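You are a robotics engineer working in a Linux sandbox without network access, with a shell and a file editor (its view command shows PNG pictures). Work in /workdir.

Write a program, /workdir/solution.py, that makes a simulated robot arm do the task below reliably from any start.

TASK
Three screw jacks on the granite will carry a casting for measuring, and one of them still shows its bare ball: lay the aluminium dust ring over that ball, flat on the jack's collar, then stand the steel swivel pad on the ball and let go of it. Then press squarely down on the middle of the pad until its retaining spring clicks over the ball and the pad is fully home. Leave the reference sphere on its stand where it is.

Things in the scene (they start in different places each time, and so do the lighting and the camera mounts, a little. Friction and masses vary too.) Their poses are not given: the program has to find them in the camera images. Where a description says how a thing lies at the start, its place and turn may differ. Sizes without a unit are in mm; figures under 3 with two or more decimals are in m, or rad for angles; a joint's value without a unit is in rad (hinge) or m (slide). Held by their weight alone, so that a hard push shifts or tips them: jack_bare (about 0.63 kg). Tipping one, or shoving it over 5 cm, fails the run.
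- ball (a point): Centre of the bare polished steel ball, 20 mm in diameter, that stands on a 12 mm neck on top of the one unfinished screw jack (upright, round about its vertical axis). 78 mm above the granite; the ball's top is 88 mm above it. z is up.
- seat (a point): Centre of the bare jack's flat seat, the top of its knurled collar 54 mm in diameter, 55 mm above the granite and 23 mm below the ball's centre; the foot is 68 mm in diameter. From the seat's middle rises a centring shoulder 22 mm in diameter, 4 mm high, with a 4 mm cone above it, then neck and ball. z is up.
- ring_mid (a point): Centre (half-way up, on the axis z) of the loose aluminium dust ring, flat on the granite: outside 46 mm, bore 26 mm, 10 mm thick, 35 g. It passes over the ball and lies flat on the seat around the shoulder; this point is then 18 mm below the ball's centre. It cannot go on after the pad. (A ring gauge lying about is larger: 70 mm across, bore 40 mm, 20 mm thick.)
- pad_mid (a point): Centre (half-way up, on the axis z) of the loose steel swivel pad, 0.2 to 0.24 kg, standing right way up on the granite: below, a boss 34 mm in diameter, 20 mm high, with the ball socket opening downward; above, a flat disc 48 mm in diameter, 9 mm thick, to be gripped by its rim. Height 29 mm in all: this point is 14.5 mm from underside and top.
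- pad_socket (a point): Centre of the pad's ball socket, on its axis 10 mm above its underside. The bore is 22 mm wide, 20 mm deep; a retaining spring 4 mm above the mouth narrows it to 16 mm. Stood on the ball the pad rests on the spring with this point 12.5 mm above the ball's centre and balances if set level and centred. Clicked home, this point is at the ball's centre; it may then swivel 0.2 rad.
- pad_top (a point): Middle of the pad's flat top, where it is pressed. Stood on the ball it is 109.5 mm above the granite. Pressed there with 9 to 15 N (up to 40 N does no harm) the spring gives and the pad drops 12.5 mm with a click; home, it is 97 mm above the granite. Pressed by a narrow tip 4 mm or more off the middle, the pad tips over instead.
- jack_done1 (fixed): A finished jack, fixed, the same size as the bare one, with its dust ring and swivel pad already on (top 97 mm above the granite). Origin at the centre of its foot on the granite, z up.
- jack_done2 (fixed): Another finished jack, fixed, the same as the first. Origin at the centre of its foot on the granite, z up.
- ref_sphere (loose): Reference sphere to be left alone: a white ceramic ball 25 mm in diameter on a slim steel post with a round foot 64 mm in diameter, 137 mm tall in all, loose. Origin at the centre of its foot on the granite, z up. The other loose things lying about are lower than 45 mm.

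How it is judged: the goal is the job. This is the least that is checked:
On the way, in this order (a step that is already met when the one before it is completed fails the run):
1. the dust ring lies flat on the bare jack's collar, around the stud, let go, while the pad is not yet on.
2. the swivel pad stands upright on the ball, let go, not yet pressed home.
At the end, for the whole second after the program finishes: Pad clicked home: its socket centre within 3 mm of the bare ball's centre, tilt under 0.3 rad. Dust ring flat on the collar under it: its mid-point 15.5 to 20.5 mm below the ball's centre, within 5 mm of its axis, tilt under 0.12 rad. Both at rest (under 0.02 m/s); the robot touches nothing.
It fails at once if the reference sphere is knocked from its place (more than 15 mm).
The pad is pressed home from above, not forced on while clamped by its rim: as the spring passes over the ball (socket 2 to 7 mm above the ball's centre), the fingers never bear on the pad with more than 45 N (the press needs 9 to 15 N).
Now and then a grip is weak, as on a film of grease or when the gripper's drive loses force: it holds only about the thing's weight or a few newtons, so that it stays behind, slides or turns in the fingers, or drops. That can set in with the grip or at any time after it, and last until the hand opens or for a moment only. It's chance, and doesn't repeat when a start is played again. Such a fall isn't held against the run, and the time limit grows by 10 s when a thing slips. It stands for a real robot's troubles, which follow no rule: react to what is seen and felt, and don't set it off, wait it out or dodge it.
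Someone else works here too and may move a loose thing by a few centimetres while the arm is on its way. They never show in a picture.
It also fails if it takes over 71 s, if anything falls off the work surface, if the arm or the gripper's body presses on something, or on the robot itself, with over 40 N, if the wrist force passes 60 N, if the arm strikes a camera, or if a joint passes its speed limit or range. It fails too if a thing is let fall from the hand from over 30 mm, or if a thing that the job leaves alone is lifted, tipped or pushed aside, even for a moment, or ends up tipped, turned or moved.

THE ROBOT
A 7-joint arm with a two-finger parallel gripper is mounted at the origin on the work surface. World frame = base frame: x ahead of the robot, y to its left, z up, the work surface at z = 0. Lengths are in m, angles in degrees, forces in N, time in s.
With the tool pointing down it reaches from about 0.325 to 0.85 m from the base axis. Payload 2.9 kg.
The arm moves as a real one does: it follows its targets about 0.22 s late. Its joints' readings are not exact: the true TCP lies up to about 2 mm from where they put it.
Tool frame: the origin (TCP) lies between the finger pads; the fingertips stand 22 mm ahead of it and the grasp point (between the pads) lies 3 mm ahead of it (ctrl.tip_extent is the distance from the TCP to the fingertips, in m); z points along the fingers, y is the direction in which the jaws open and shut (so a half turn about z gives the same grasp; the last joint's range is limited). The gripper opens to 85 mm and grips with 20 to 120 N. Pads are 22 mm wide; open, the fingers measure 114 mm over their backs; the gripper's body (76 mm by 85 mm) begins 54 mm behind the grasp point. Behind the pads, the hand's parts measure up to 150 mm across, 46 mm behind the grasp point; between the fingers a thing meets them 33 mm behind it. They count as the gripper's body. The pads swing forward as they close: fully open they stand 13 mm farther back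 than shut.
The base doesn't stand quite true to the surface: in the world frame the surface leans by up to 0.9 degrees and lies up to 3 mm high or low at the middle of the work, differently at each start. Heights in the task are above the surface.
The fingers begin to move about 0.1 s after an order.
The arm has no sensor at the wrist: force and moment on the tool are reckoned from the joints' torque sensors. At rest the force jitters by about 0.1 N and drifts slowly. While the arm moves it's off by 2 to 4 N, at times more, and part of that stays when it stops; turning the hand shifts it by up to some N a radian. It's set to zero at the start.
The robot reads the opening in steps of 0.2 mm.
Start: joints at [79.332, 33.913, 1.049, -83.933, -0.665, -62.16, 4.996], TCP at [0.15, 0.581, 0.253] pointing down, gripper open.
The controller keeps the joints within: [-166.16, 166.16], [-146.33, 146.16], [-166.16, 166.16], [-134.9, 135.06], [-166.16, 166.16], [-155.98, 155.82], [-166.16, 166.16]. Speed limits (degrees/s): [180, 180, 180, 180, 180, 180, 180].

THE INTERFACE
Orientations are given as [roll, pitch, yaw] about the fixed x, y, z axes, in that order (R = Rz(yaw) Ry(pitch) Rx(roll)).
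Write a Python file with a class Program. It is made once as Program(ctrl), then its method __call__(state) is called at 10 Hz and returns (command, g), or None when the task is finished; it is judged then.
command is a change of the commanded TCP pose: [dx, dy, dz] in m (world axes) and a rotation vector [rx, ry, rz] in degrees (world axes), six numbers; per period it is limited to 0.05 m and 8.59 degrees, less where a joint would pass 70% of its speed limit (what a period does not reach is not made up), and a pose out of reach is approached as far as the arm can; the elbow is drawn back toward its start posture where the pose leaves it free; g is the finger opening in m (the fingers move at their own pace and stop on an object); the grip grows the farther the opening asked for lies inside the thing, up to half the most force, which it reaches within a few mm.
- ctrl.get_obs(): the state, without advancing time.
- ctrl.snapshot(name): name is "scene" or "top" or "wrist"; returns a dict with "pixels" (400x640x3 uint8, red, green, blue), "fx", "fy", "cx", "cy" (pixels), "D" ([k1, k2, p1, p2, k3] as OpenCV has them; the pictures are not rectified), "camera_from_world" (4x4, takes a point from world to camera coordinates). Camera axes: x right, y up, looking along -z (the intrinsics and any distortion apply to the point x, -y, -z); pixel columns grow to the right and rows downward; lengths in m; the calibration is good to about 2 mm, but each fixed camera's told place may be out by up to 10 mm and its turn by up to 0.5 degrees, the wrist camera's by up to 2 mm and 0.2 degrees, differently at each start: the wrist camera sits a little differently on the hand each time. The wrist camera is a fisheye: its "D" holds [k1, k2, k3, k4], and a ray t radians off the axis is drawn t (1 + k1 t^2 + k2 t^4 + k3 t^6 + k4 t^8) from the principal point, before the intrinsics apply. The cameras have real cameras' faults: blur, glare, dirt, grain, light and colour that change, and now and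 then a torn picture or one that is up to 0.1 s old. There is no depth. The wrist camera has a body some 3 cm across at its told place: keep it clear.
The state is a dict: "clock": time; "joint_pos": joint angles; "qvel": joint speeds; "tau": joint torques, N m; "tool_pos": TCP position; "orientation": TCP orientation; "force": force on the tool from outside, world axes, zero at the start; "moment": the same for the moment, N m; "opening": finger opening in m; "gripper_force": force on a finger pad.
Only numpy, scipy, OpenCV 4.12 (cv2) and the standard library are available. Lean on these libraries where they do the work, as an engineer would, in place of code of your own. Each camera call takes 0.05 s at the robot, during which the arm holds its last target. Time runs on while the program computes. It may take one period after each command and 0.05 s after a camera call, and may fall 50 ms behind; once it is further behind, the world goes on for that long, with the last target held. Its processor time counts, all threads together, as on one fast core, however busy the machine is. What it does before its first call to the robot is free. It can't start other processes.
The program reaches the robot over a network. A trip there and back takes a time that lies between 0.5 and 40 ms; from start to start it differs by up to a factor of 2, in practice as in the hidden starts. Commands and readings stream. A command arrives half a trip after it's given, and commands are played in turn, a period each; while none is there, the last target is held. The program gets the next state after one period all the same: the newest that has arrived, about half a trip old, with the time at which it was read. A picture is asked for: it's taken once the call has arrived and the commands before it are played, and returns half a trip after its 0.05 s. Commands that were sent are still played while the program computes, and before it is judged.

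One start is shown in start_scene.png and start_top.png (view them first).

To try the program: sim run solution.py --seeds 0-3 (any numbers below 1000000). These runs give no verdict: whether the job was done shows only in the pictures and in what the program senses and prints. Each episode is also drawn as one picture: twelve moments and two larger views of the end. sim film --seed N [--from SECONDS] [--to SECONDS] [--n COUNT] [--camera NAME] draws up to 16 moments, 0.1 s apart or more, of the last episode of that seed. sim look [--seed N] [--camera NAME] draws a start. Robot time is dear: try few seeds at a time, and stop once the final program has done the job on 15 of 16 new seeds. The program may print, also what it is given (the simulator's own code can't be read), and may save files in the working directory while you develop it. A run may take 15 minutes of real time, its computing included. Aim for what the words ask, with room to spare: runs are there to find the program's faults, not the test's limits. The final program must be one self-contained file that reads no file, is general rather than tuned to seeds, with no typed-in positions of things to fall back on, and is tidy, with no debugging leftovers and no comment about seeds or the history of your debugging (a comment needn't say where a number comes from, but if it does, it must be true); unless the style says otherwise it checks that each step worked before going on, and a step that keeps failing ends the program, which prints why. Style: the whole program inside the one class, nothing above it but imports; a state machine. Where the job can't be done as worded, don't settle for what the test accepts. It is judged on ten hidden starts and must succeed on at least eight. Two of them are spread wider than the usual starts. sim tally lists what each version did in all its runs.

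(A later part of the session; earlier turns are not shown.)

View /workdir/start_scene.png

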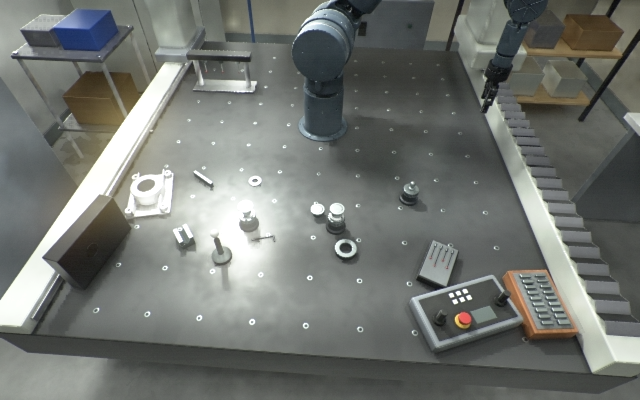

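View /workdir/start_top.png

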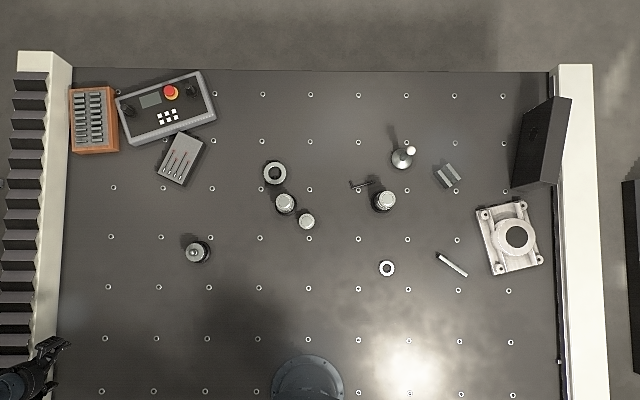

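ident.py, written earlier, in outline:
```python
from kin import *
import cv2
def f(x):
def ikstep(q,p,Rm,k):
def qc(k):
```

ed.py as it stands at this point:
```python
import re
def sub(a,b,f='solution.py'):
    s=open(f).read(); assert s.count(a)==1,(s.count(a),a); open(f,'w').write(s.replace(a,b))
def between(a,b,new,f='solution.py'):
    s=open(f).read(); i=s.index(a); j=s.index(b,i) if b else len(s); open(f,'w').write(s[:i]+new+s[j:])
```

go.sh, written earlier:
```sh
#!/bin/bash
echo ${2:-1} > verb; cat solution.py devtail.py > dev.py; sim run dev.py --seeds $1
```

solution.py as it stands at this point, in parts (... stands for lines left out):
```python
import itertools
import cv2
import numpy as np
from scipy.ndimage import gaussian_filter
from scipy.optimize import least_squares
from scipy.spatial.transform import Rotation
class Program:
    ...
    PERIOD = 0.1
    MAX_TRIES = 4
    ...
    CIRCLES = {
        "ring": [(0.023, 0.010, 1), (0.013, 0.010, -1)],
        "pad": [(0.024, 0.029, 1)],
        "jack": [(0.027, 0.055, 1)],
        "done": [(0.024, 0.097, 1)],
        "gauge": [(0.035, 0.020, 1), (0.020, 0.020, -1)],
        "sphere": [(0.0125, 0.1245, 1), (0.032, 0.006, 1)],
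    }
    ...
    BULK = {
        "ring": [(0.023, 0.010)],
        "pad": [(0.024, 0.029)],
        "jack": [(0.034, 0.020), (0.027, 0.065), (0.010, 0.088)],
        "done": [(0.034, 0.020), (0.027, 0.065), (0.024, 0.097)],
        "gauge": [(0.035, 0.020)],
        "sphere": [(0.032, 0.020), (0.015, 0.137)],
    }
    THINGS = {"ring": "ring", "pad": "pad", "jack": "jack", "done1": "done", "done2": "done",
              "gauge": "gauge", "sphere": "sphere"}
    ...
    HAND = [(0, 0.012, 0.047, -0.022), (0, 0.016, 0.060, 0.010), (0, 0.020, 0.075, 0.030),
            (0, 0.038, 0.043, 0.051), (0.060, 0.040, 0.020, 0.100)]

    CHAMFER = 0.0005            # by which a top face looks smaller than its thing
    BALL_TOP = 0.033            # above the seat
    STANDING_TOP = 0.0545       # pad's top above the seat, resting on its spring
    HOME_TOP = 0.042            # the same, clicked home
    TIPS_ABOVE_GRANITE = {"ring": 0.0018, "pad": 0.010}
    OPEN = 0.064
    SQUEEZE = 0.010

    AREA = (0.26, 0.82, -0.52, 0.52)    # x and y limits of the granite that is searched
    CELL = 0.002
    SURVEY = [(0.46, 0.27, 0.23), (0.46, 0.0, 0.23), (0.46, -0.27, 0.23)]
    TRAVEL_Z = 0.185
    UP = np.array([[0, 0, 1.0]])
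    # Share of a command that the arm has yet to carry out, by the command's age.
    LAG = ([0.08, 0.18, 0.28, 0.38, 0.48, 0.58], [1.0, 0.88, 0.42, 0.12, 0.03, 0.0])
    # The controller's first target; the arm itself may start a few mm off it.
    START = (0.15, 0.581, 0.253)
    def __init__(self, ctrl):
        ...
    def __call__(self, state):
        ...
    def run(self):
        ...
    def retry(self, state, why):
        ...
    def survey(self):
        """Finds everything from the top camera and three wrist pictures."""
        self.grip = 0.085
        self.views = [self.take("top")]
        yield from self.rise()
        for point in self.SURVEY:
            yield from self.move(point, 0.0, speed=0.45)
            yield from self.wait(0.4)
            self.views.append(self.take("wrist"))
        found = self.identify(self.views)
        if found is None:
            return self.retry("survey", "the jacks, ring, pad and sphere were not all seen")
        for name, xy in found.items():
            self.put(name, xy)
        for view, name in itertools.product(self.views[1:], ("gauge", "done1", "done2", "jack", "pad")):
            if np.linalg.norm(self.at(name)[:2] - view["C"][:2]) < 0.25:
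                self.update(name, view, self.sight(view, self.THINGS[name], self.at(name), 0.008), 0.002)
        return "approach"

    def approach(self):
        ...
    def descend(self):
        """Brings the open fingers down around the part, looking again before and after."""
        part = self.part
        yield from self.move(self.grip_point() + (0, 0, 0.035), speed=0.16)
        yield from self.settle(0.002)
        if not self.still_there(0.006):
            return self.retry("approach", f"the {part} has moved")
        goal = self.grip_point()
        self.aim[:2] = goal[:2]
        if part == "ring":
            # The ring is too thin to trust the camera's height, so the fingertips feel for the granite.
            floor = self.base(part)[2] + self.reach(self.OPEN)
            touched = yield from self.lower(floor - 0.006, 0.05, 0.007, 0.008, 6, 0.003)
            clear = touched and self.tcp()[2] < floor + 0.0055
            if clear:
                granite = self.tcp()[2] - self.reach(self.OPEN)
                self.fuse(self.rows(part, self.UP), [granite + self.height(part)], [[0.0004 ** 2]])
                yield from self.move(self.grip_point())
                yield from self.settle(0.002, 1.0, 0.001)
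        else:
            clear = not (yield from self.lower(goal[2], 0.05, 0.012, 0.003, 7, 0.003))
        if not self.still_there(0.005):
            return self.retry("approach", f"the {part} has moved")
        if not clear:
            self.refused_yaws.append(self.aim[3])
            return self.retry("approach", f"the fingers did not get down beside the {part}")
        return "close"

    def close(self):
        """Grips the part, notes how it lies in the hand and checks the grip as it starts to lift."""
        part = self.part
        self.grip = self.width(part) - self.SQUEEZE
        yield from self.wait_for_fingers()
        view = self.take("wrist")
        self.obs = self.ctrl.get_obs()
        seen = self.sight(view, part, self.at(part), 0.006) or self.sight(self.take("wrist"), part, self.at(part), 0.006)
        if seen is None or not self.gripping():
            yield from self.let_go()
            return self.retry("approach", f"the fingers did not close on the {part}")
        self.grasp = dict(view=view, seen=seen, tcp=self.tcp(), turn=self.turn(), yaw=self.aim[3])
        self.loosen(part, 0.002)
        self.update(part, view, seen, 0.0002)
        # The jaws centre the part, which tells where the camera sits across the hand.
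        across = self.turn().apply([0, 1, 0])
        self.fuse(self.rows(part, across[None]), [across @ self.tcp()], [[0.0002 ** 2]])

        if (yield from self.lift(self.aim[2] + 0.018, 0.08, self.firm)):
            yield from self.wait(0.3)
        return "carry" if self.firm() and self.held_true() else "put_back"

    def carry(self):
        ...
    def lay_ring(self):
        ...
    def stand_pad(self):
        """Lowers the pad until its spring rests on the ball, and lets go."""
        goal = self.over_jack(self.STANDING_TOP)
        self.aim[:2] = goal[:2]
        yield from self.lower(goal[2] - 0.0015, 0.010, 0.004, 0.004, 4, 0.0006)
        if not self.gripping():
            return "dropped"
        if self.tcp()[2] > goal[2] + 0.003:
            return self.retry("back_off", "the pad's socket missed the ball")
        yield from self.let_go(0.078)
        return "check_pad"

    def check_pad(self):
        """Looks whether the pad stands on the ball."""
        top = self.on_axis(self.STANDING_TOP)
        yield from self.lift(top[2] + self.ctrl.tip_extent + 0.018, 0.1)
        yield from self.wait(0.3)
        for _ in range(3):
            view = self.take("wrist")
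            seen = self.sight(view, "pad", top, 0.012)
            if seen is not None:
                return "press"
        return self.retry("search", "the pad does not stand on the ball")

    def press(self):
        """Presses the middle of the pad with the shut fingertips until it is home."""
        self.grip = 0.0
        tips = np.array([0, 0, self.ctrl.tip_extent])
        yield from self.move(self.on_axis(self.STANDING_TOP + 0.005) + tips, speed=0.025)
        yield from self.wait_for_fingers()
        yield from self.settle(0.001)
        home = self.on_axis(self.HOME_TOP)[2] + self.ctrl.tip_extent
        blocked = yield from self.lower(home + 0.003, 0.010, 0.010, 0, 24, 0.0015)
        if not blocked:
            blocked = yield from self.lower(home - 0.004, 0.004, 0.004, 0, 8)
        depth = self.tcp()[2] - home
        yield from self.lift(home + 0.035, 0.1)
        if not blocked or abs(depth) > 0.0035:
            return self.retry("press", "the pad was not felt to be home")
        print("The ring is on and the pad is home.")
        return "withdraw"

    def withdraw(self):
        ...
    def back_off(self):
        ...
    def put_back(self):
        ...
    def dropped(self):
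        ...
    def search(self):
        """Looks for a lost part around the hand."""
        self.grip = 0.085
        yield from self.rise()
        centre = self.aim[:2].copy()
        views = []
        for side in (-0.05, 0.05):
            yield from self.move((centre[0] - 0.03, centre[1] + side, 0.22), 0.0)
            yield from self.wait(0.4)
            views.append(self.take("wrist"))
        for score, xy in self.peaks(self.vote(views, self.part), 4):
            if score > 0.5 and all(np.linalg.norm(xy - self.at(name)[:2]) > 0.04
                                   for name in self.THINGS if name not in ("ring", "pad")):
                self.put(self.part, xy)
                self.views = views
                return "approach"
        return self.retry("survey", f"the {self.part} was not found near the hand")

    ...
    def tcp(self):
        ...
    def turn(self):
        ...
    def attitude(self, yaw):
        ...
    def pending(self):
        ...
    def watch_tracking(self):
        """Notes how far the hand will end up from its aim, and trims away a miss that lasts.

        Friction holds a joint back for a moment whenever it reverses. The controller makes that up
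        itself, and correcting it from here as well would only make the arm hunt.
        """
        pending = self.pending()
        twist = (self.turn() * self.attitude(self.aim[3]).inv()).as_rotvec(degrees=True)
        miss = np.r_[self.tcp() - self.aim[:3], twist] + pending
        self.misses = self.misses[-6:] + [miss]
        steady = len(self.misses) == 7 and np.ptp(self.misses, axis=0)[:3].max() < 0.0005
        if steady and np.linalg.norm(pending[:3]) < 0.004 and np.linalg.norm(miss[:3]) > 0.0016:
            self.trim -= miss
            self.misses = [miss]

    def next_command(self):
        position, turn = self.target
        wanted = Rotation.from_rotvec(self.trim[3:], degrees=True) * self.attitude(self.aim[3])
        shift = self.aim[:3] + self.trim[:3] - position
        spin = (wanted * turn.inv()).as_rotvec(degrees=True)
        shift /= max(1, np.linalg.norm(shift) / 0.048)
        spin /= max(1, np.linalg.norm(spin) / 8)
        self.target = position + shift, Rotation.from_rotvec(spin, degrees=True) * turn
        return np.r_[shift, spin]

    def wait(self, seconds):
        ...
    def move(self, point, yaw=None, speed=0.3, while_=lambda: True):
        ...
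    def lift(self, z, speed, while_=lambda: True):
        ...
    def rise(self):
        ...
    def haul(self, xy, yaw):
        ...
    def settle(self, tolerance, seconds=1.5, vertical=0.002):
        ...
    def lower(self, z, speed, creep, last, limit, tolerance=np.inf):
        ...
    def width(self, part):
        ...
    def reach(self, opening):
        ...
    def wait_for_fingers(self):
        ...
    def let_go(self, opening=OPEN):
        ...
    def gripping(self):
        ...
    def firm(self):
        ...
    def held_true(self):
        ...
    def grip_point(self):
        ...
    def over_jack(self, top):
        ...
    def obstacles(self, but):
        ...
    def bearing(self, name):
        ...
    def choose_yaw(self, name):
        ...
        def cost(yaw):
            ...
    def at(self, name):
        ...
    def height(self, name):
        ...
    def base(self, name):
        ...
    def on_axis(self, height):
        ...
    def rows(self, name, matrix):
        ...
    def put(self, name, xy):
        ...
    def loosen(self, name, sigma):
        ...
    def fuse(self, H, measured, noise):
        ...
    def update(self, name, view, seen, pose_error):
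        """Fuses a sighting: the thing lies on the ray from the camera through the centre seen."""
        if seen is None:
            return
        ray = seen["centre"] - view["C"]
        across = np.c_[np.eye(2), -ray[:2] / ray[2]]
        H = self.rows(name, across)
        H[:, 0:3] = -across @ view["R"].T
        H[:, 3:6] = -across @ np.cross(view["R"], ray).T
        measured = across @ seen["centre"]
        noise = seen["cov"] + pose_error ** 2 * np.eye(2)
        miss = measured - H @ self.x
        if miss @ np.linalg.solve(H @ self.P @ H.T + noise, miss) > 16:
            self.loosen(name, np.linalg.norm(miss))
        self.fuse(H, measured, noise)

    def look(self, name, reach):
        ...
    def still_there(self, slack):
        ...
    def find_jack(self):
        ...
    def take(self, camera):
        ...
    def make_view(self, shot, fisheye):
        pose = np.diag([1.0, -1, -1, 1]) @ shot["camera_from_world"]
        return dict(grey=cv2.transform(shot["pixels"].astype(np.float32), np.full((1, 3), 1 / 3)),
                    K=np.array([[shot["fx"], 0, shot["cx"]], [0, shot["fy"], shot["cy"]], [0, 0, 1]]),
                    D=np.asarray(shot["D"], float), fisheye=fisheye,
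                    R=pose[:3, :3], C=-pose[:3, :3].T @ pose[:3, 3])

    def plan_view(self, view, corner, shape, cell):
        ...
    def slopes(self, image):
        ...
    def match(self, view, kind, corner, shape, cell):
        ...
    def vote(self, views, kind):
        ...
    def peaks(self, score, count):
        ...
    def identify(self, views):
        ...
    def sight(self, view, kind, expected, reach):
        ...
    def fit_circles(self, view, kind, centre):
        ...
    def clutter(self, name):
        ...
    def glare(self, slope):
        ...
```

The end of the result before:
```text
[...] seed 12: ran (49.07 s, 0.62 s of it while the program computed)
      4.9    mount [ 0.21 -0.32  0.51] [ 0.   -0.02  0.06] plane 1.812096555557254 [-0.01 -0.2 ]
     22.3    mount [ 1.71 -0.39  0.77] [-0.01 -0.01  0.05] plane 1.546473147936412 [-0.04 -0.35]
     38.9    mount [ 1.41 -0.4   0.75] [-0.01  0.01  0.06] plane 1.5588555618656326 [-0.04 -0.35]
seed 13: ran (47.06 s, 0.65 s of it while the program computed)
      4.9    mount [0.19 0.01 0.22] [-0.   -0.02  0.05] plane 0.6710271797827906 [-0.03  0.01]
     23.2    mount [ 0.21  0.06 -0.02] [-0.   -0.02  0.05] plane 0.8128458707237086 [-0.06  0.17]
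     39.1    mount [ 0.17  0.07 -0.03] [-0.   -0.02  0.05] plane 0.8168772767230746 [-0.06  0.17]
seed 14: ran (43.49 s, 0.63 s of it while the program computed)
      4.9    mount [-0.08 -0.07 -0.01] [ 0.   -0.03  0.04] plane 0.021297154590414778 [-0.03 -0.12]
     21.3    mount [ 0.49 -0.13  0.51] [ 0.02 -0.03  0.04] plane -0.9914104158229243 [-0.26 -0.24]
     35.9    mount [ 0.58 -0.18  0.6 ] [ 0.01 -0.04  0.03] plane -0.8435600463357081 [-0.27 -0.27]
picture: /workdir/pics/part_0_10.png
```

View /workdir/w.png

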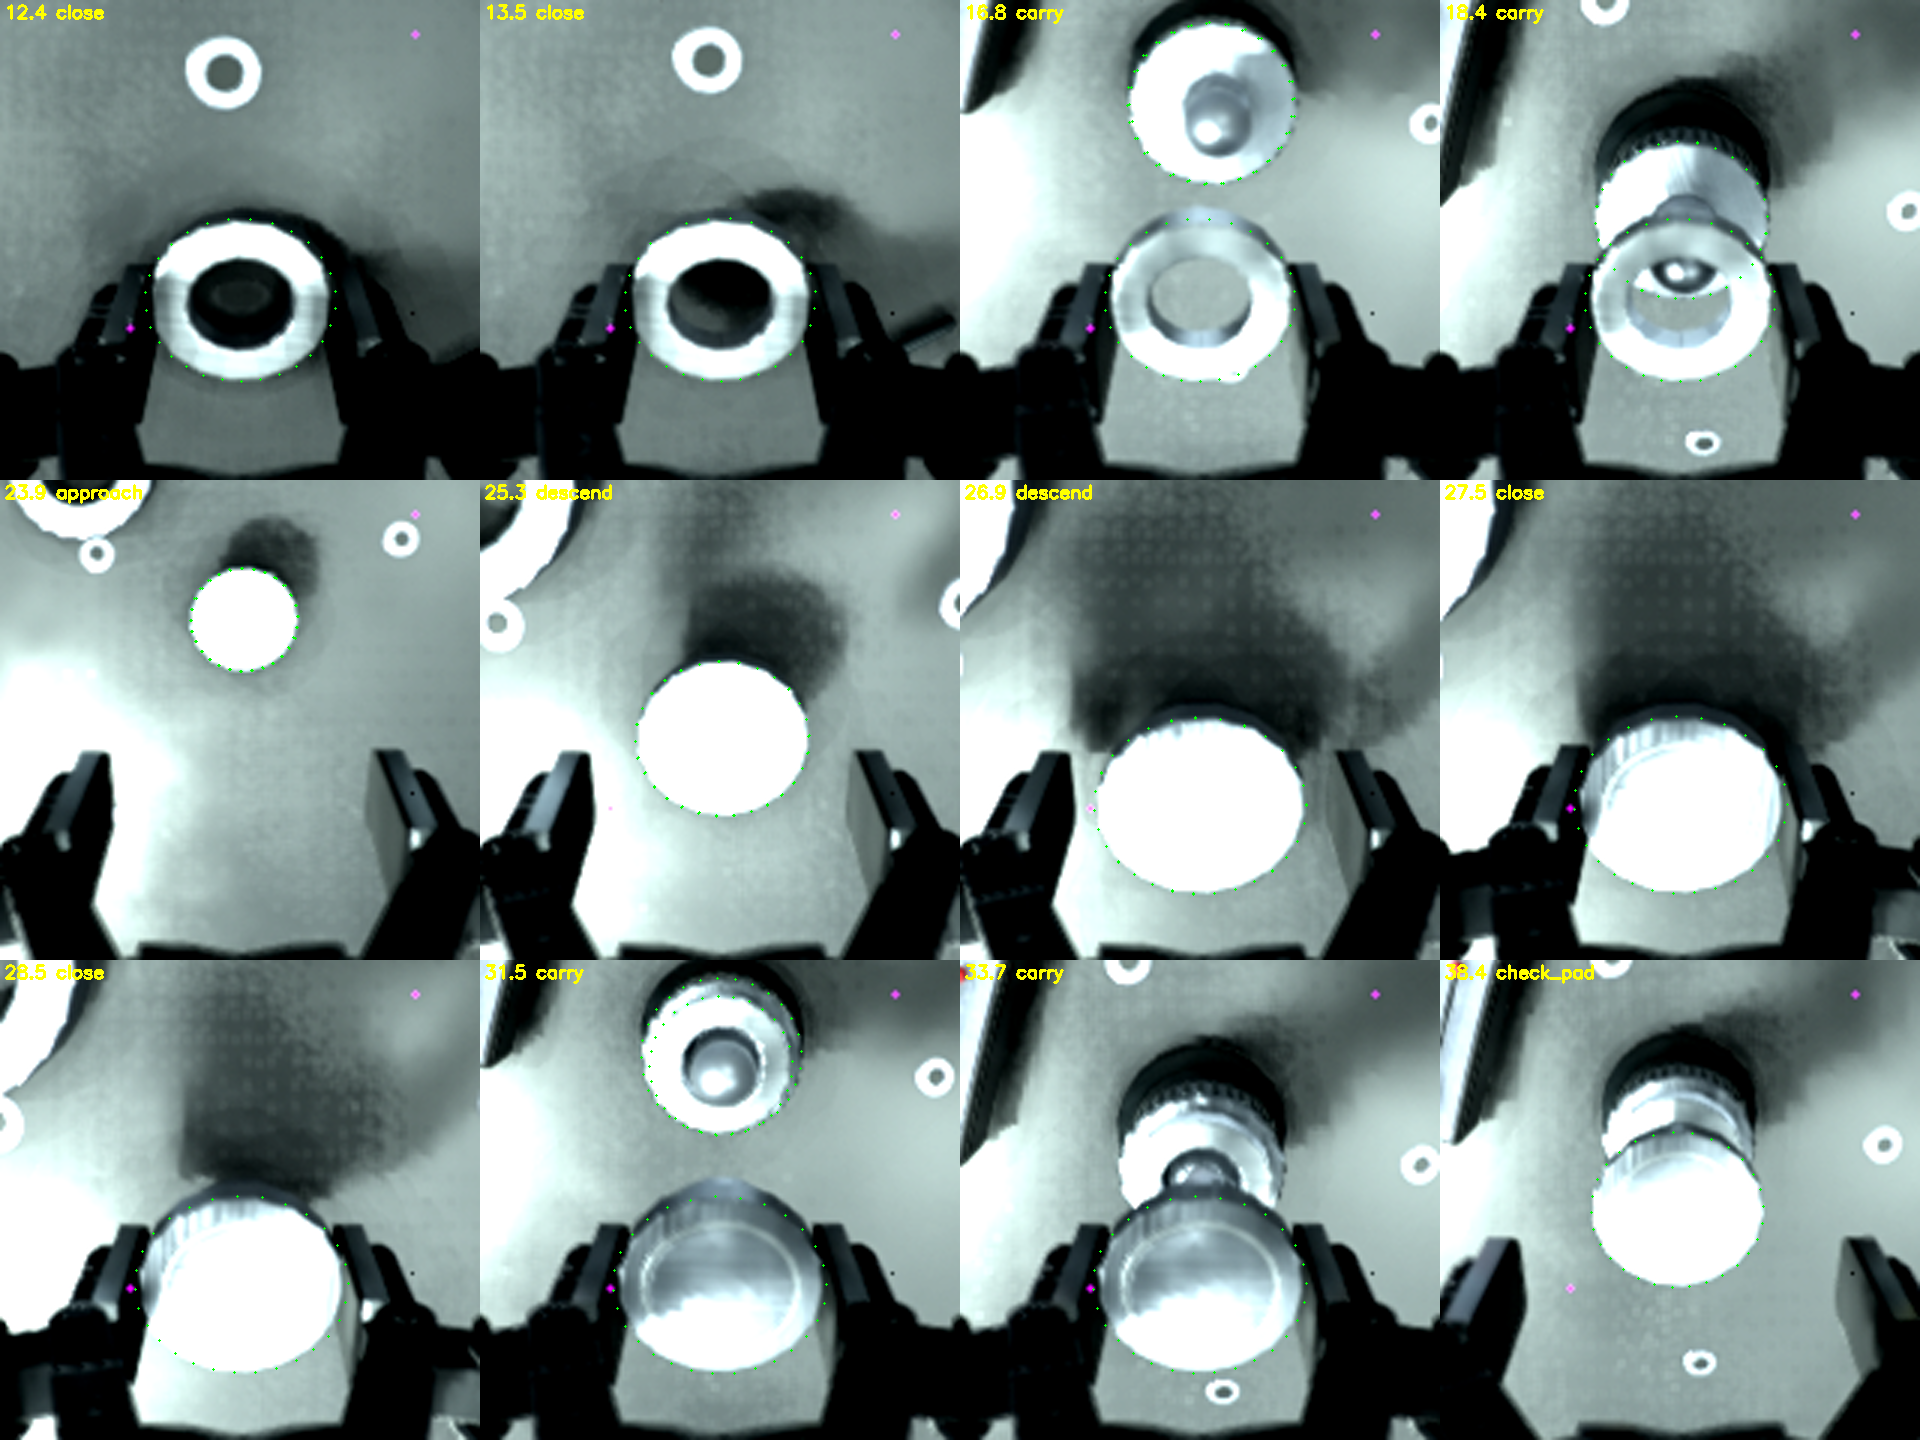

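```bash
cd /workdir; cat > id3.py <<'E'
import sys
from ident import *
L=pickle.load(open('d/r_%s.pkl'%sys.argv[1],'rb'))['log'][:-1]
Q=np.array([l['joint_pos'] for l in L]);T=np.array([l['clock'] for l in L]);tau=np.array([l['tau'] for l in L])
p,Rm,_=fk(Q0,OFF);QC=[]
for i,l in enumerate(L):
    p=p+l['cmd'][:3];Rm=R.from_rotvec(l['cmd'][3:],degrees=True).as_matrix()@Rm
    QC.append(ikstep(Q[min(i+3,len(Q)-1)],p,Rm,0))
QC=np.array(QC)
dQ=np.diff(QC,axis=0,prepend=QC[:1]);st=np.r_[T[1:]-.1,T[-1]]
F=np.array([QC[0]+(1-np.interp(t-st,[.08,.18,.28,.38,.48,.58],[1,.88,.42,.12,.03,0]))@dQ for t in T])
for i in range(*np.searchsorted(T,[float(sys.argv[2]),float(sys.argv[3])])): print('%.1f'%T[i],(F-Q)[i,:6],(Q[i]-Q[i-1])[:6],tau[i,:6].round(0),L[i]['force'][2].round())
E
python3 id3.py d22467 10.6 13.8; python3 id3.py d22467 40 44.6
cat > stuck.py <<'E'
import pickle,glob,sys,numpy as np
np.set_printoptions(precision=1,suppress=True)
for f in sys.argv[1:]:
    L=pickle.load(open('d/r_%s.pkl'%f,'rb'))['log'][:-1];out=[]
    for a,b in zip(L,L[1:]):
        d=b['cmd'][:3]-(b['aim'][:3]-a['aim'][:3])
        if np.linalg.norm(d)>.001: out.append('%.1f %s %s'%(b['clock'],b['state'],d*1e3))
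    print(f,out)
E
python3 stuck.py $(grep tag out.txt | awk '{print $2}') be1bab 78c105 cbdfe0 f9c877 e98772 b87942 426d85 3f51cd
```

```text
10.6 [ 0.015  0.029 -0.024  0.009  0.039 -0.007] [-0.070  0.040  0.115 -0.055 -0.140  0.109] [-24.000 -51.000   2.000  -2.000  -6.000   7.000] 1.0
10.7 [ 0.015  0.019 -0.024  0.010  0.037 -0.011] [-0.068  0.043  0.109 -0.052 -0.135  0.101] [-23.000 -50.000   2.000  -2.000  -7.000   7.000] 2.0
10.8 [ 0.015  0.010 -0.024  0.010  0.036 -0.012] [-0.065  0.042  0.105 -0.050 -0.131  0.097] [-23.000 -51.000   3.000  -2.000  -7.000   7.000] 2.0
10.9 [ 0.017  0.006 -0.025  0.011  0.038 -0.013] [-0.063  0.041  0.101 -0.047 -0.126  0.095] [-22.000 -51.000   3.000  -2.000  -7.000   7.000] 2.0
11.0 [ 0.017  0.024 -0.025  0.003  0.046  0.013] [-0.057  0.021  0.091 -0.034 -0.122  0.065] [-22.000 -51.000   3.000  -2.000  -7.000   7.000] 7.0
11.1 [ 0.010  0.083 -0.016  0.001  0.057  0.072] [-0.045 -0.017  0.075 -0.036 -0.114  0.030] [-24.000 -45.000   4.000  -2.000  -7.000   8.000] 14.0
11.2 [ 0.005  0.133 -0.011 -0.003  0.070  0.126] [-0.043 -0.017  0.072 -0.031 -0.112  0.023] [-23.000 -49.000   4.000  -2.000  -7.000   8.000] 21.0
11.3 [-0.003  0.103 -0.008 -0.018  0.086  0.123] [-0.030 -0.015  0.060 -0.022 -0.114  0.002] [-24.000 -76.000   5.000  -3.000  -7.000   7.000] 26.0
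11.4 [-0.006 -0.082 -0.019 -0.036  0.098 -0.034] [-0.018 -0.012  0.049 -0.021 -0.113  0.004] [ -24.000 -103.000    5.000   -4.000   -7.000    4.000] 29.0
11.5 [-0.008 -0.300 -0.032 -0.055  0.105 -0.221] [-0.017 -0.012  0.047 -0.021 -0.110  0.004] [ -25.000 -127.000    5.000   -5.000   -7.000    1.000] 32.0
11.6 [-0.011 -0.473 -0.040 -0.062  0.103 -0.382] [-0.024 -0.024  0.055 -0.035 -0.108  0.012] [ -25.000 -129.000    4.000   -5.000   -7.000   -1.000] 28.0
11.7 [ 0.001 -0.566 -0.056 -0.041  0.089 -0.504] [-0.049 -0.046  0.079 -0.066 -0.103  0.035] [ -24.000 -130.000    3.000   -4.000   -7.000   -2.000] 16.0
11.8 [ 0.005 -0.607 -0.059 -0.043  0.080 -0.539] [-0.047 -0.029  0.072 -0.039 -0.100  0.014] [ -24.000 -133.000    3.000   -4.000   -7.000   -2.000] 14.0
11.9 [ 0.005 -0.621 -0.057 -0.050  0.074 -0.539] [-0.042 -0.023  0.065 -0.030 -0.093  0.007] [ -24.000 -134.000    3.000   -4.000   -7.000   -2.000] 13.0
12.0 [ 0.005 -0.624 -0.056 -0.056  0.073 -0.530] [-0.040 -0.022  0.063 -0.029 -0.091  0.007] [ -24.000 -134.000    3.000   -4.000   -7.000   -2.000] 12.0
12.1 [ 0.006 -0.625 -0.055 -0.062  0.073 -0.519] [-0.039 -0.021  0.061 -0.027 -0.088  0.006] [ -24.000 -135.000    3.000   -4.000   -7.000   -2.000] 11.0
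12.2 [ 0.006 -0.627 -0.055 -0.067  0.073 -0.508] [-0.037 -0.020  0.059 -0.026 -0.084  0.006] [ -24.000 -135.000    3.000   -5.000   -7.000   -1.000] 11.0
12.3 [ 0.006 -0.628 -0.054 -0.073  0.073 -0.498] [-0.036 -0.019  0.057 -0.025 -0.082  0.005] [ -24.000 -135.000    3.000   -5.000   -7.000   -1.000] 10.0
12.4 [ 0.006 -0.630 -0.052 -0.079  0.071 -0.488] [-0.035 -0.018  0.055 -0.024 -0.079  0.005] [ -24.000 -135.000    3.000   -5.000   -7.000   -1.000] 10.0
12.5 [-0.001 -0.648 -0.041 -0.090  0.055 -0.487] [-0.034 -0.020  0.053 -0.026 -0.075  0.006] [ -24.000 -142.000    2.000   -5.000   -7.000   -1.000] 9.0
12.7 [-0.001 -0.485  0.016  0.015 -0.009 -0.479] [-0.084 -0.634  0.055 -0.241 -0.090 -0.285] [ -24.000 -141.000    2.000   -1.000   -6.000   -7.000] -1.0
12.8 [-0.001 -0.229  0.015 -0.014 -0.000 -0.288] [-0.016 -0.391  0.020 -0.003 -0.033 -0.277] [ -25.000 -132.000    2.000   -2.000   -6.000   -7.000] -0.0
12.9 [-0.002 -0.055  0.012 -0.044  0.014 -0.201] [-0.021 -0.224  0.035  0.007 -0.055 -0.108] [ -24.000 -133.000    3.000   -4.000   -6.000   -7.000] -0.0
13.0 [ 0.003 -0.055 -0.011 -0.021  0.002 -0.136] [-0.033 -0.025  0.065 -0.047 -0.046 -0.062] [ -24.000 -141.000    1.000   -1.000   -6.000   -7.000] -1.0
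13.2 [ 0.001 -0.054  0.001  0.032 -0.010 -0.056] [-0.042 -0.028  0.059 -0.089 -0.086 -0.064] [ -24.000 -143.000    2.000   -1.000   -6.000   -7.000] 0.0
13.3 [ 0.000 -0.032  0.001  0.018 -0.001 -0.024] [-0.013 -0.053  0.024 -0.000 -0.051 -0.050] [ -25.000 -144.000    2.000   -1.000   -6.000   -7.000] 0.0
13.4 [ 0.003 -0.004 -0.004  0.006  0.008  0.003] [-0.012 -0.111  0.023  0.001 -0.056 -0.101] [ -24.000 -145.000    2.000   -1.000   -6.000   -7.000] -0.0
13.5 [ 0.003  0.031 -0.003 -0.006  0.011  0.020] [-0.011 -0.163  0.019 -0.001 -0.060 -0.134] [ -23.000 -136.000    3.000   -2.000   -7.000   -7.000] 0.0
13.6 [-0.001  0.022  0.002 -0.015  0.023 -0.040] [-0.006 -0.072  0.017  0.008 -0.081 -0.031] [ -23.000 -133.000    3.000   -1.000   -7.000   -7.000] 1.0
13.7 [ 0.003 -0.000 -0.010  0.012  0.013 -0.023] [-0.006  0.017  0.031 -0.006 -0.072 -0.072] [ -23.000 -155.000    2.000   -0.000   -7.000   -8.000] 1.0
13.8 [ 0.008 -0.003 -0.012  0.037  0.008  0.116] [-0.000 -0.207  0.004 -0.015 -0.069 -0.375] [ -23.000 -151.000    2.000    0.000   -7.000   -7.000] 0.0
40.0 [-0.051  0.008  0.111  0.086  0.079 -0.092] [-0.011 -0.022  0.096  0.046  0.027 -0.185] [   7.000 -142.000    6.000   38.000    5.000   -7.000] 0.0
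40.2 [-0.063 -0.031  0.001  0.059  0.001 -0.041] [ 0.004 -0.001  0.126  0.039  0.069 -0.104] [   2.000 -143.000    5.000   38.000    4.000   -7.000] 1.0
40.3 [-0.071 -0.020 -0.010  0.042 -0.004 -0.013] [ 0.007  0.004  0.012  0.007  0.002 -0.003] [  -1.000 -137.000    6.000   38.000    3.000   -6.000] 1.0
40.4 [-0.064  0.045 -0.024  0.002 -0.008  0.088] [-0.003 -0.001  0.009  0.002 -0.001  0.000] [  -3.000 -121.000    5.000   35.000    3.000   -3.000] -0.0
40.5 [-0.056  0.173 -0.040 -0.071 -0.015  0.291] [ 0.001  0.001  0.001 -0.001  0.000 -0.000] [ -4.000 -93.000   4.000  29.000   2.000   3.000] -1.0
40.6 [-0.043  0.359 -0.059 -0.169 -0.025  0.531] [-0.001 -0.001 -0.002 -0.005  0.001  0.048] [ -6.000 -53.000   3.000  20.000   1.000   9.000] 1.0
40.7 [-0.034  0.496 -0.079 -0.302 -0.028  0.267] [ 0.004  0.060 -0.003  0.027 -0.006  0.568] [ -8.000 -42.000  -0.000   9.000   1.000   6.000] 2.0
40.8 [-0.016  0.330 -0.109 -0.348 -0.036  0.194] [-0.005  0.324  0.008 -0.036  0.003  0.314] [ -8.000 -56.000  -2.000   3.000   0.000   7.000] 0.0
40.9 [-0.010  0.143 -0.118 -0.204 -0.044  0.151] [-0.000  0.281  0.000 -0.193  0.002  0.186] [-11.000 -64.000  -5.000   7.000  -0.000   7.000] 0.0
41.0 [-0.012  0.041 -0.116 -0.098 -0.051  0.108] [ 0.001  0.137 -0.000 -0.128 -0.000  0.099] [-12.000 -62.000  -8.000   7.000  -1.000   7.000] 1.0
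41.1 [-0.015  0.030 -0.109 -0.073 -0.055  0.064] [ 0.000  0.019 -0.002 -0.033 -0.001  0.059] [-12.000 -58.000  -9.000   6.000  -2.000   7.000] 1.0
41.2 [-0.019  0.034 -0.103 -0.051 -0.060  0.039] [ 0.001 -0.004 -0.000 -0.025 -0.000  0.029] [-13.000 -56.000 -12.000   6.000  -2.000   7.000] 1.0
41.3 [-0.020  0.030 -0.099 -0.029 -0.064  0.024] [-0.001  0.003  0.000 -0.024  0.000  0.015] [-13.000 -54.000 -14.000   5.000  -3.000   7.000] 2.0
41.4 [-0.023  0.031 -0.097 -0.019 -0.066  0.015] [ 0.001 -0.002  0.000 -0.011 -0.000  0.010] [-14.000 -52.000 -16.000   5.000  -3.000   7.000] 2.0
41.5 [-0.023  0.030 -0.094 -0.013 -0.068  0.010] [-0.001  0.001 -0.001 -0.007  0.000  0.005] [-15.000 -51.000 -19.000   5.000  -4.000   7.000] 1.0
41.6 [-0.024  0.030 -0.094 -0.010 -0.069  0.006] [ 0.001 -0.001  0.001 -0.003  0.000  0.004] [-15.000 -50.000 -21.000   6.000  -4.000   7.000] 1.0
41.7 [-0.023  0.030 -0.094 -0.007 -0.068  0.004] [-0.001  0.000 -0.000 -0.002 -0.000  0.002] [-16.000 -48.000 -24.000   6.000  -5.000   7.000] 1.0
41.8 [-0.021  0.033 -0.103 -0.004 -0.064  0.003] [ 0.001 -0.000  0.000 -0.001  0.000  0.002] [-17.000 -45.000 -27.000   5.000  -5.000   7.000] 2.0
41.9 [-0.022  0.002 -0.061 -0.000 -0.062 -0.008] [ 0.008  0.044 -0.078 -0.001  0.000  0.017] [-18.000 -54.000 -23.000   5.000  -7.000   6.000] 3.0
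42.0 [-0.001 -0.054 -0.031  0.025 -0.078 -0.001] [-0.020  0.079 -0.085 -0.031 -0.001  0.010] [-19.000 -61.000 -22.000   6.000  -8.000   7.000] 0.0
42.1 [-0.026 -0.045 -0.045  0.016 -0.018 -0.001] [ 0.019  0.001 -0.006 -0.001 -0.081  0.011] [-21.000 -61.000 -24.000   7.000  -7.000   7.000] 0.0
42.2 [-0.018 -0.044 -0.034  0.009  0.001  0.000] [-0.015  0.001 -0.008 -0.001 -0.034  0.005] [-23.000 -61.000 -25.000   6.000  -7.000   7.000] 0.0
42.3 [-0.035 -0.029 -0.038 -0.002 -0.010 -0.013] [ 0.013 -0.001  0.008  0.000  0.002  0.037] [-24.000 -57.000 -26.000   5.000  -7.000   7.000] 1.0
42.4 [-0.023  0.015 -0.034 -0.024 -0.013 -0.021] [-0.011  0.001 -0.006 -0.000 -0.002  0.074] [-24.000 -48.000 -27.000   2.000  -7.000   7.000] 2.0
42.5 [-0.033  0.058 -0.035 -0.060 -0.013 -0.024] [ 0.015  0.021 -0.009  0.009 -0.000  0.096] [-24.000 -50.000 -24.000   2.000  -7.000   7.000] 3.0
42.6 [-0.003 -0.004  0.022  0.039 -0.011 -0.012] [-0.022  0.134 -0.071 -0.128  0.001  0.088] [-25.000 -55.000 -22.000   6.000  -8.000   7.000] 2.0
42.7 [-0.016 -0.031  0.006  0.046 -0.011 -0.013] [ 0.020  0.099  0.004 -0.035  0.002  0.102] [-24.000 -59.000 -22.000   6.000  -8.000   7.000] 1.0
42.8 [ 0.002 -0.026  0.005  0.025 -0.010 -0.000] [-0.014  0.053 -0.008 -0.002 -0.002  0.069] [-25.000 -58.000 -22.000   5.000  -8.000   7.000] 1.0
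42.9 [-0.010 -0.004  0.001  0.009 -0.017  0.009] [ 0.012  0.003  0.006  0.003  0.001  0.028] [-25.000 -58.000 -22.000   6.000  -9.000   7.000] 0.0
43.0 [-0.007  0.000  0.018 -0.002  0.061  0.007] [-0.009  0.001 -0.005  0.001 -0.089  0.016] [-25.000 -58.000 -21.000   6.000  -7.000   7.000] -1.0
43.1 [-0.019  0.014  0.019 -0.011  0.051 -0.009] [ 0.007 -0.000  0.005 -0.001  0.002  0.038] [-25.000 -53.000 -21.000   5.000  -7.000   7.000] -1.0
43.2 [-0.013  0.044  0.023 -0.026  0.048 -0.005] [-0.006 -0.000 -0.004  0.000 -0.001  0.040] [-26.000 -49.000 -21.000   5.000  -6.000   7.000] -1.0
43.3 [-0.017  0.053  0.020 -0.039  0.049  0.005] [ 0.006  0.010 -0.000  0.006 -0.001  0.016] [-26.000 -55.000 -21.000   4.000  -5.000   7.000] -1.0
43.4 [-0.010 -0.001  0.016 -0.058  0.056 -0.000] [-0.005  0.061 -0.001  0.018 -0.004  0.013] [-26.000 -59.000 -21.000   3.000  -5.000   7.000] 3.0
43.5 [-0.014 -0.006  0.015 -0.060  0.061  0.002] [ 0.006  0.007 -0.001  0.002 -0.003  0.000] [-26.000 -56.000 -20.000   2.000  -5.000   7.000] 4.0
43.6 [-0.009 -0.005  0.015 -0.059  0.060  0.001] [-0.004 -0.000 -0.001 -0.000  0.001  0.000] [-26.000 -56.000 -21.000   2.000  -4.000   7.000] 4.0
43.7 [-0.012 -0.004  0.014 -0.058  0.062  0.002] [ 0.003 -0.001  0.001 -0.001 -0.001 -0.000] [-26.000 -56.000 -21.000   2.000  -4.000   7.000] 5.0
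43.8 [-0.010 -0.004  0.014 -0.058  0.061  0.002] [-0.002  0.000 -0.001  0.000  0.001  0.000] [-26.000 -56.000 -21.000   2.000  -4.000   7.000] 5.0
43.9 [-0.011 -0.004  0.014 -0.058  0.061  0.002] [ 0.001 -0.000  0.000 -0.000 -0.000 -0.000] [-26.000 -56.000 -21.000   2.000  -4.000   7.000] 5.0
44.0 [-0.011 -0.004  0.014 -0.058  0.061  0.002] [ 0.000  0.000  0.000  0.000 -0.000  0.000] [-26.000 -56.000 -21.000   2.000  -4.000   7.000] 5.0
44.1 [-0.011 -0.005  0.017 -0.060  0.064  0.002] [-0.000 -0.000 -0.000  0.000  0.000  0.000] [-25.000 -56.000 -20.000   2.000  -4.000   7.000] 5.0
44.2 [-0.010 -0.010  0.040 -0.071  0.086  0.004] [ 0.000 -0.000 -0.000 -0.000  0.000 -0.000] [-25.000 -57.000 -17.000   1.000  -3.000   7.000] 4.0
44.3 [-0.008 -0.002  0.093 -0.043  0.139  0.014] [ 0.001 -0.009 -0.002 -0.060 -0.004  0.011] [-24.000 -52.000 -16.000   5.000  -2.000   8.000] 5.0
44.4 [-0.004  0.031  0.126 -0.034  0.163  0.010] [-0.002  0.002 -0.002 -0.045  0.000  0.069] [-24.000 -44.000 -15.000   4.000  -2.000   7.000] 6.0
44.5 [-0.008  0.059  0.134 -0.053  0.171 -0.006] [ 0.005  0.032 -0.001 -0.014 -0.005  0.106] [-23.000 -50.000 -15.000   4.000  -2.000   7.000] 9.0
44.6 [ 0.002  0.034  0.132 -0.066  0.171  0.010] [-0.006  0.081 -0.001 -0.012 -0.000  0.065] [-24.000 -52.000 -16.000   2.000  -1.000   7.000] 11.0
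db6aff ['13.1 descend [-0.8  0.1  6. ]', '14.1 close [ 0.8 -0.1 -6. ]']
73774d ['11.4 descend [1.7 0.5 5.7]', '12.4 close [-1.7 -0.5 -5.7]']
3c5670 ['12.0 descend [ 0.1 -0.2  5.7]', '13.1 close [-0.1  0.2 -5.7]', '19.4 descend [-0.1  0.1  5.7]', '20.5 close [ 0.1 -0.1 -5.7]']
391558 []
d4d1a4 []
d22467 ['12.4 descend [-0.1  0.1  5.7]', '13.4 close [ 0.1 -0.1 -5.7]', '41.7 press [ 0.4 -1.5 -0.4]', '44.0 press [-1.2  1.6 -0.2]']
9b90b8 ['12.9 descend [-0.1  0.1  5.7]', '14.0 close [ 0.1 -0.1 -5.7]']
9c8d55 ['12.3 descend [1.2 0.6 5.8]', '13.3 close [-1.2 -0.6 -5.8]']
be1bab []
78c105 []
cbdfe0 []
f9c877 []
e98772 []
b87942 []
426d85 []
3f51cd []
```

```bash
cd /workdir; python3 - <<'E'
from ed import *
between('''        if part == "ring":
            # The ring is too thin''','''        if not self.still_there(0.005):''','''        blocked = yield from self.lower(goal[2], 0.05, 0.012, 0.003, 7, 0.003)
''')
sub("        if not clear:\n","        if blocked:\n")
sub("the fingers did not get down beside the","the fingers met something beside the")
sub('"ring": 0.0018','"ring": 0.004')
between("        steady = len(self.misses)","    def next_command",'''        steady = len(self.misses) == 7 and np.ptp(self.misses, axis=0)[:3].max() < 0.0005
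        if np.linalg.norm(pending[:3]) > 0.004:
            return
        if miss[:3] @ self.trim[:3] > 0.0012 * np.linalg.norm(self.trim[:3]):
            # The joint has come free, so the trim now overshoots.
            self.trim[:] = 0
        elif steady and np.linalg.norm(miss[:3]) > 0.0025:
            self.trim -= miss / 2
            self.misses = [miss]

''')
sub("home + 0.003, 0.010, 0.010, 0, 24, 0.0015)","home + 0.005, 0.010, 0.010, 0, 24, 0.002)")
sub("home - 0.004, 0.004, 0.004, 0, 8)","home - 0.005, 0.005, 0.005, 0, 8)")
sub("abs(depth) > 0.0035","abs(depth) > 0.0055")
sub("self.STANDING_TOP + 0.005)","self.STANDING_TOP + 0.007)")
sub('return self.retry("press", "the pad was not felt to be home")','return self.retry("check_pad", "the pad was not felt to be home")')
sub('''        top = self.on_axis(self.STANDING_TOP)
''','''        self.grip = self.WIDE
        top = self.on_axis(self.STANDING_TOP)
''')
sub("self.let_go(0.078)","self.let_go(self.WIDE)")
sub("    SQUEEZE =","    WIDE = 0.080\n    SQUEEZE =")
s=open('solution.py').read().replace("self.grip = 0.085","self.grip = self.WIDE");open('solution.py','w').write(s)
sub('''        yield from self.wait(0.3)
        for _ in range(3):
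            view = self.take("wrist")
            seen = self.sight(view, "pad", top, 0.012)''','''        yield from self.settle(0.003, 0.6)
        for _ in range(3):
            view = self.take("wrist")
            seen = self.sight(view, "pad", top, 0.012)''')
# views carry the mount correction known when they were taken
sub('''        pose = np.diag([1.0, -1, -1, 1]) @ shot["camera_from_world"]
''','''        """A grey picture with its camera, the wrist camera's place corrected as far as is known."""
        pose = np.diag([1.0, -1, -1, 1]) @ shot["camera_from_world"]
        shift = self.x[:3] * fisheye
''')
sub("C=-pose[:3, :3].T @ pose[:3, 3])","C=pose[:3, :3].T @ (shift - pose[:3, 3]), shift=shift)")
sub('measured = across @ seen["centre"]\n','measured = across @ seen["centre"] + H[:, 0:3] @ view["shift"]\n')
sub("[(0.46, 0.27, 0.23), (0.46, 0.0, 0.23), (0.46, -0.27, 0.23)]","[(0.44, 0.27, 0.25), (0.44, 0.0, 0.25), (0.44, -0.27, 0.25)]")
E
./go.sh 15-26 > out.txt; grep -v -E "see |held True open .... F 6.|mount|==|drawn|printed|lower" out.txt;python3 stuck.py $(grep tag out.txt | awk '{print $2}')
```

```text
seed 15: ran (53.18 s, 0.61 s of it while the program computed)
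  peaks (forces smoothed over 0.04 s; joint_speed as a share of its limit): {'wrist_N': 16.91, 'joint_speed': 0.29}
    tag 2c1810
    29.9 s: the pad slipped in the fingers; trying again.
       STAND (array([-0.01, -0.17]), 0.81, array([0.33]))
    The ring is on and the pad is home.
    survey@0 approach@5 descend@7 close@10 carry@12 lay_ring@17 approach@21 descend@24 close@27 put_back@28 descend@30 close@33 carry@34 stand_pad@39 check_pad@44 press@45 withdraw@51
seed 16: ran (43.03 s, 0.66 s of it while the program computed)
  peaks (forces smoothed over 0.04 s; joint_speed as a share of its limit): {'wrist_N': 29.14, 'joint_speed': 0.55}; upsets: ['dust_ring was moved 20 mm at 3.3 s']
    tag 8b47e9
       STAND (array([-1.  ,  0.47]), 0.99, array([-0.2]))
    The ring is on and the pad is home.
    survey@0 approach@5 descend@7 close@10 carry@12 lay_ring@16 approach@19 descend@22 close@26 carry@28 stand_pad@33 check_pad@35 press@36 withdraw@41
seed 17: ran (51.0 s, 0.66 s of it while the program computed)
  peaks (forces smoothed over 0.04 s; joint_speed as a share of its limit): {'wrist_N': 19.33, 'joint_speed': 0.35}
    tag 535357
    28.6 s: the pad slipped in the fingers; trying again.
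       STAND (array([0.63, 0.18]), 0.9, array([-0.05]))
    The ring is on and the pad is home.
    survey@0 approach@5 descend@7 close@10 carry@12 lay_ring@16 approach@19 descend@23 close@26 put_back@27 descend@29 close@31 carry@33 stand_pad@38 check_pad@42 press@43 withdraw@49
seed 18: ran (46.33 s, 0.67 s of it while the program computed)
  peaks (forces smoothed over 0.04 s; joint_speed as a share of its limit): {'wrist_N': 21.28, 'joint_speed': 0.29}; upsets: ['dust_ring was moved 35 mm at 6.4 s']
    tag 6d5e67
       STAND (array([0.13, 0.27]), 1.0, array([-0.3]))
    The ring is on and the pad is home.
    survey@0 approach@5 descend@8 close@11 carry@13 lay_ring@17 approach@20 descend@24 close@28 carry@29 stand_pad@34 check_pad@38 press@39 withdraw@44
seed 19: ran (42.48 s, 0.65 s of it while the program computed)
  peaks (forces smoothed over 0.04 s; joint_speed as a share of its limit): {'wrist_N': 23.74, 'joint_speed': 0.34}
    tag fd13ff
       STAND (array([0.54, 0.4 ]), 1.0, array([-0.11]))
    The ring is on and the pad is home.
    survey@0 approach@5 descend@8 close@11 carry@12 lay_ring@16 approach@19 descend@22 close@25 carry@27 stand_pad@31 check_pad@34 press@35 withdraw@40
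seed 20: ran (44.87 s, 0.62 s of it while the program computed)
  peaks (forces smoothed over 0.04 s; joint_speed as a share of its limit): {'wrist_N': 28.63, 'joint_speed': 0.41}; upsets: ['dust_ring was moved 26 mm at 4.0 s']
    tag 168258
     27.6    held True open 45.8 F 56 (array([0.01, 0.29, 0.  ]), np.float64(0.88))
     30.8    held True open 45.8 F 56 (array([0.06, 0.48, 0.  ]), np.float64(0.74))
     32.6    held True open 45.8 F 56 (array([0.1 , 0.44, 0.  ]), np.float64(0.71))
       STAND (array([0.03, 0.04]), 0.99, array([-0.26]))
    The ring is on and the pad is home.
    survey@0 approach@5 descend@8 close@11 carry@13 lay_ring@17 approach@20 descend@23 close@26 carry@28 stand_pad@33 check_pad@37 press@38 withdraw@43
seed 21: ran (43.23 s, 0.62 s of it while the program computed)
  peaks (forces smoothed over 0.04 s; joint_speed as a share of its limit): {'wrist_N': 21.15, 'joint_speed': 0.29}
    tag d5e60a
       STAND (array([0.14, 0.42]), 0.94, array([-0.16]))
    The ring is on and the pad is home.
    survey@0 approach@5 descend@7 close@10 carry@12 lay_ring@16 approach@19 descend@22 close@25 carry@26 stand_pad@31 check_pad@35 press@37 withdraw@41
seed 22: ran (44.7 s, 0.64 s of it while the program computed)
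  peaks (forces smoothed over 0.04 s; joint_speed as a share of its limit): {'wrist_N': 17.65, 'joint_speed': 0.53}
    tag 4a9a2f
       STAND (array([0.6 , 0.42]), 0.93, array([-0.37]))
    The ring is on and the pad is home.
    survey@0 approach@5 descend@8 close@11 carry@13 lay_ring@17 approach@20 descend@23 close@26 carry@28 stand_pad@33 check_pad@36 press@38 withdraw@43
seed 23: ran (44.91 s, 0.57 s of it while the program computed)
  peaks (forces smoothed over 0.04 s; joint_speed as a share of its limit): {'wrist_N': 19.1, 'joint_speed': 0.36}; upsets: ['dust_ring was moved 27 mm at 3.9 s']
    tag 456f6c
       STAND (array([-0.72,  0.06]), 0.82, array([0.79]))
    The ring is on and the pad is home.
    survey@0 approach@5 descend@8 close@11 carry@13 lay_ring@17 approach@20 descend@23 close@26 carry@28 stand_pad@33 check_pad@37 press@38 withdraw@43
seed 24: ran (44.61 s, 0.63 s of it while the program computed)
  peaks (forces smoothed over 0.04 s; joint_speed as a share of its limit): {'wrist_N': 17.61, 'joint_speed': 0.35}; upsets: ['dust_ring was moved 35 mm at 3.0 s']
    tag 759650
       STAND (array([ 2.24, -1.24]), 0.68, array([0.45]))
    The ring is on and the pad is home.
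    survey@0 approach@5 descend@8 close@11 carry@12 lay_ring@16 approach@20 descend@23 close@26 carry@28 stand_pad@33 check_pad@36 press@37 withdraw@43
seed 25: ran (24.48 s, 2.37 s of it while the program computed)
  peaks (forces smoothed over 0.04 s; joint_speed as a share of its limit): {'wrist_N': 2.69, 'joint_speed': 0.31}
    tag 3b888b
    4.9 s: the jacks, ring, pad and sphere were not all seen; trying again.
    10.6 s: the jacks, ring, pad and sphere were not all seen; trying again.
    16.2 s: the jacks, ring, pad and sphere were not all seen; trying again.
    Stopped: the jacks, ring, pad and sphere were not all seen, and trying again has not helped.
    survey@0 survey@5 survey@11 survey@16 withdraw@22
seed 26: ran (46.33 s, 0.64 s of it while the program computed)
  peaks (forces smoothed over 0.04 s; joint_speed as a share of its limit): {'wrist_N': 21.49, 'joint_speed': 0.3}
    tag d11972
       STAND (array([-0.16,  0.17]), 0.97, array([0.36]))
    The ring is on and the pad is home.
    survey@0 approach@5 descend@7 close@10 carry@12 lay_ring@16 approach@20 descend@23 close@26 carry@28 stand_pad@33 check_pad@37 press@38 withdraw@44
12 run
2c1810 []
8b47e9 []
535357 []
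6d5e67 []
fd13ff []
168258 []
d5e60a []
4a9a2f []
456f6c []
759650 []
3b888b []
d11972 []
```

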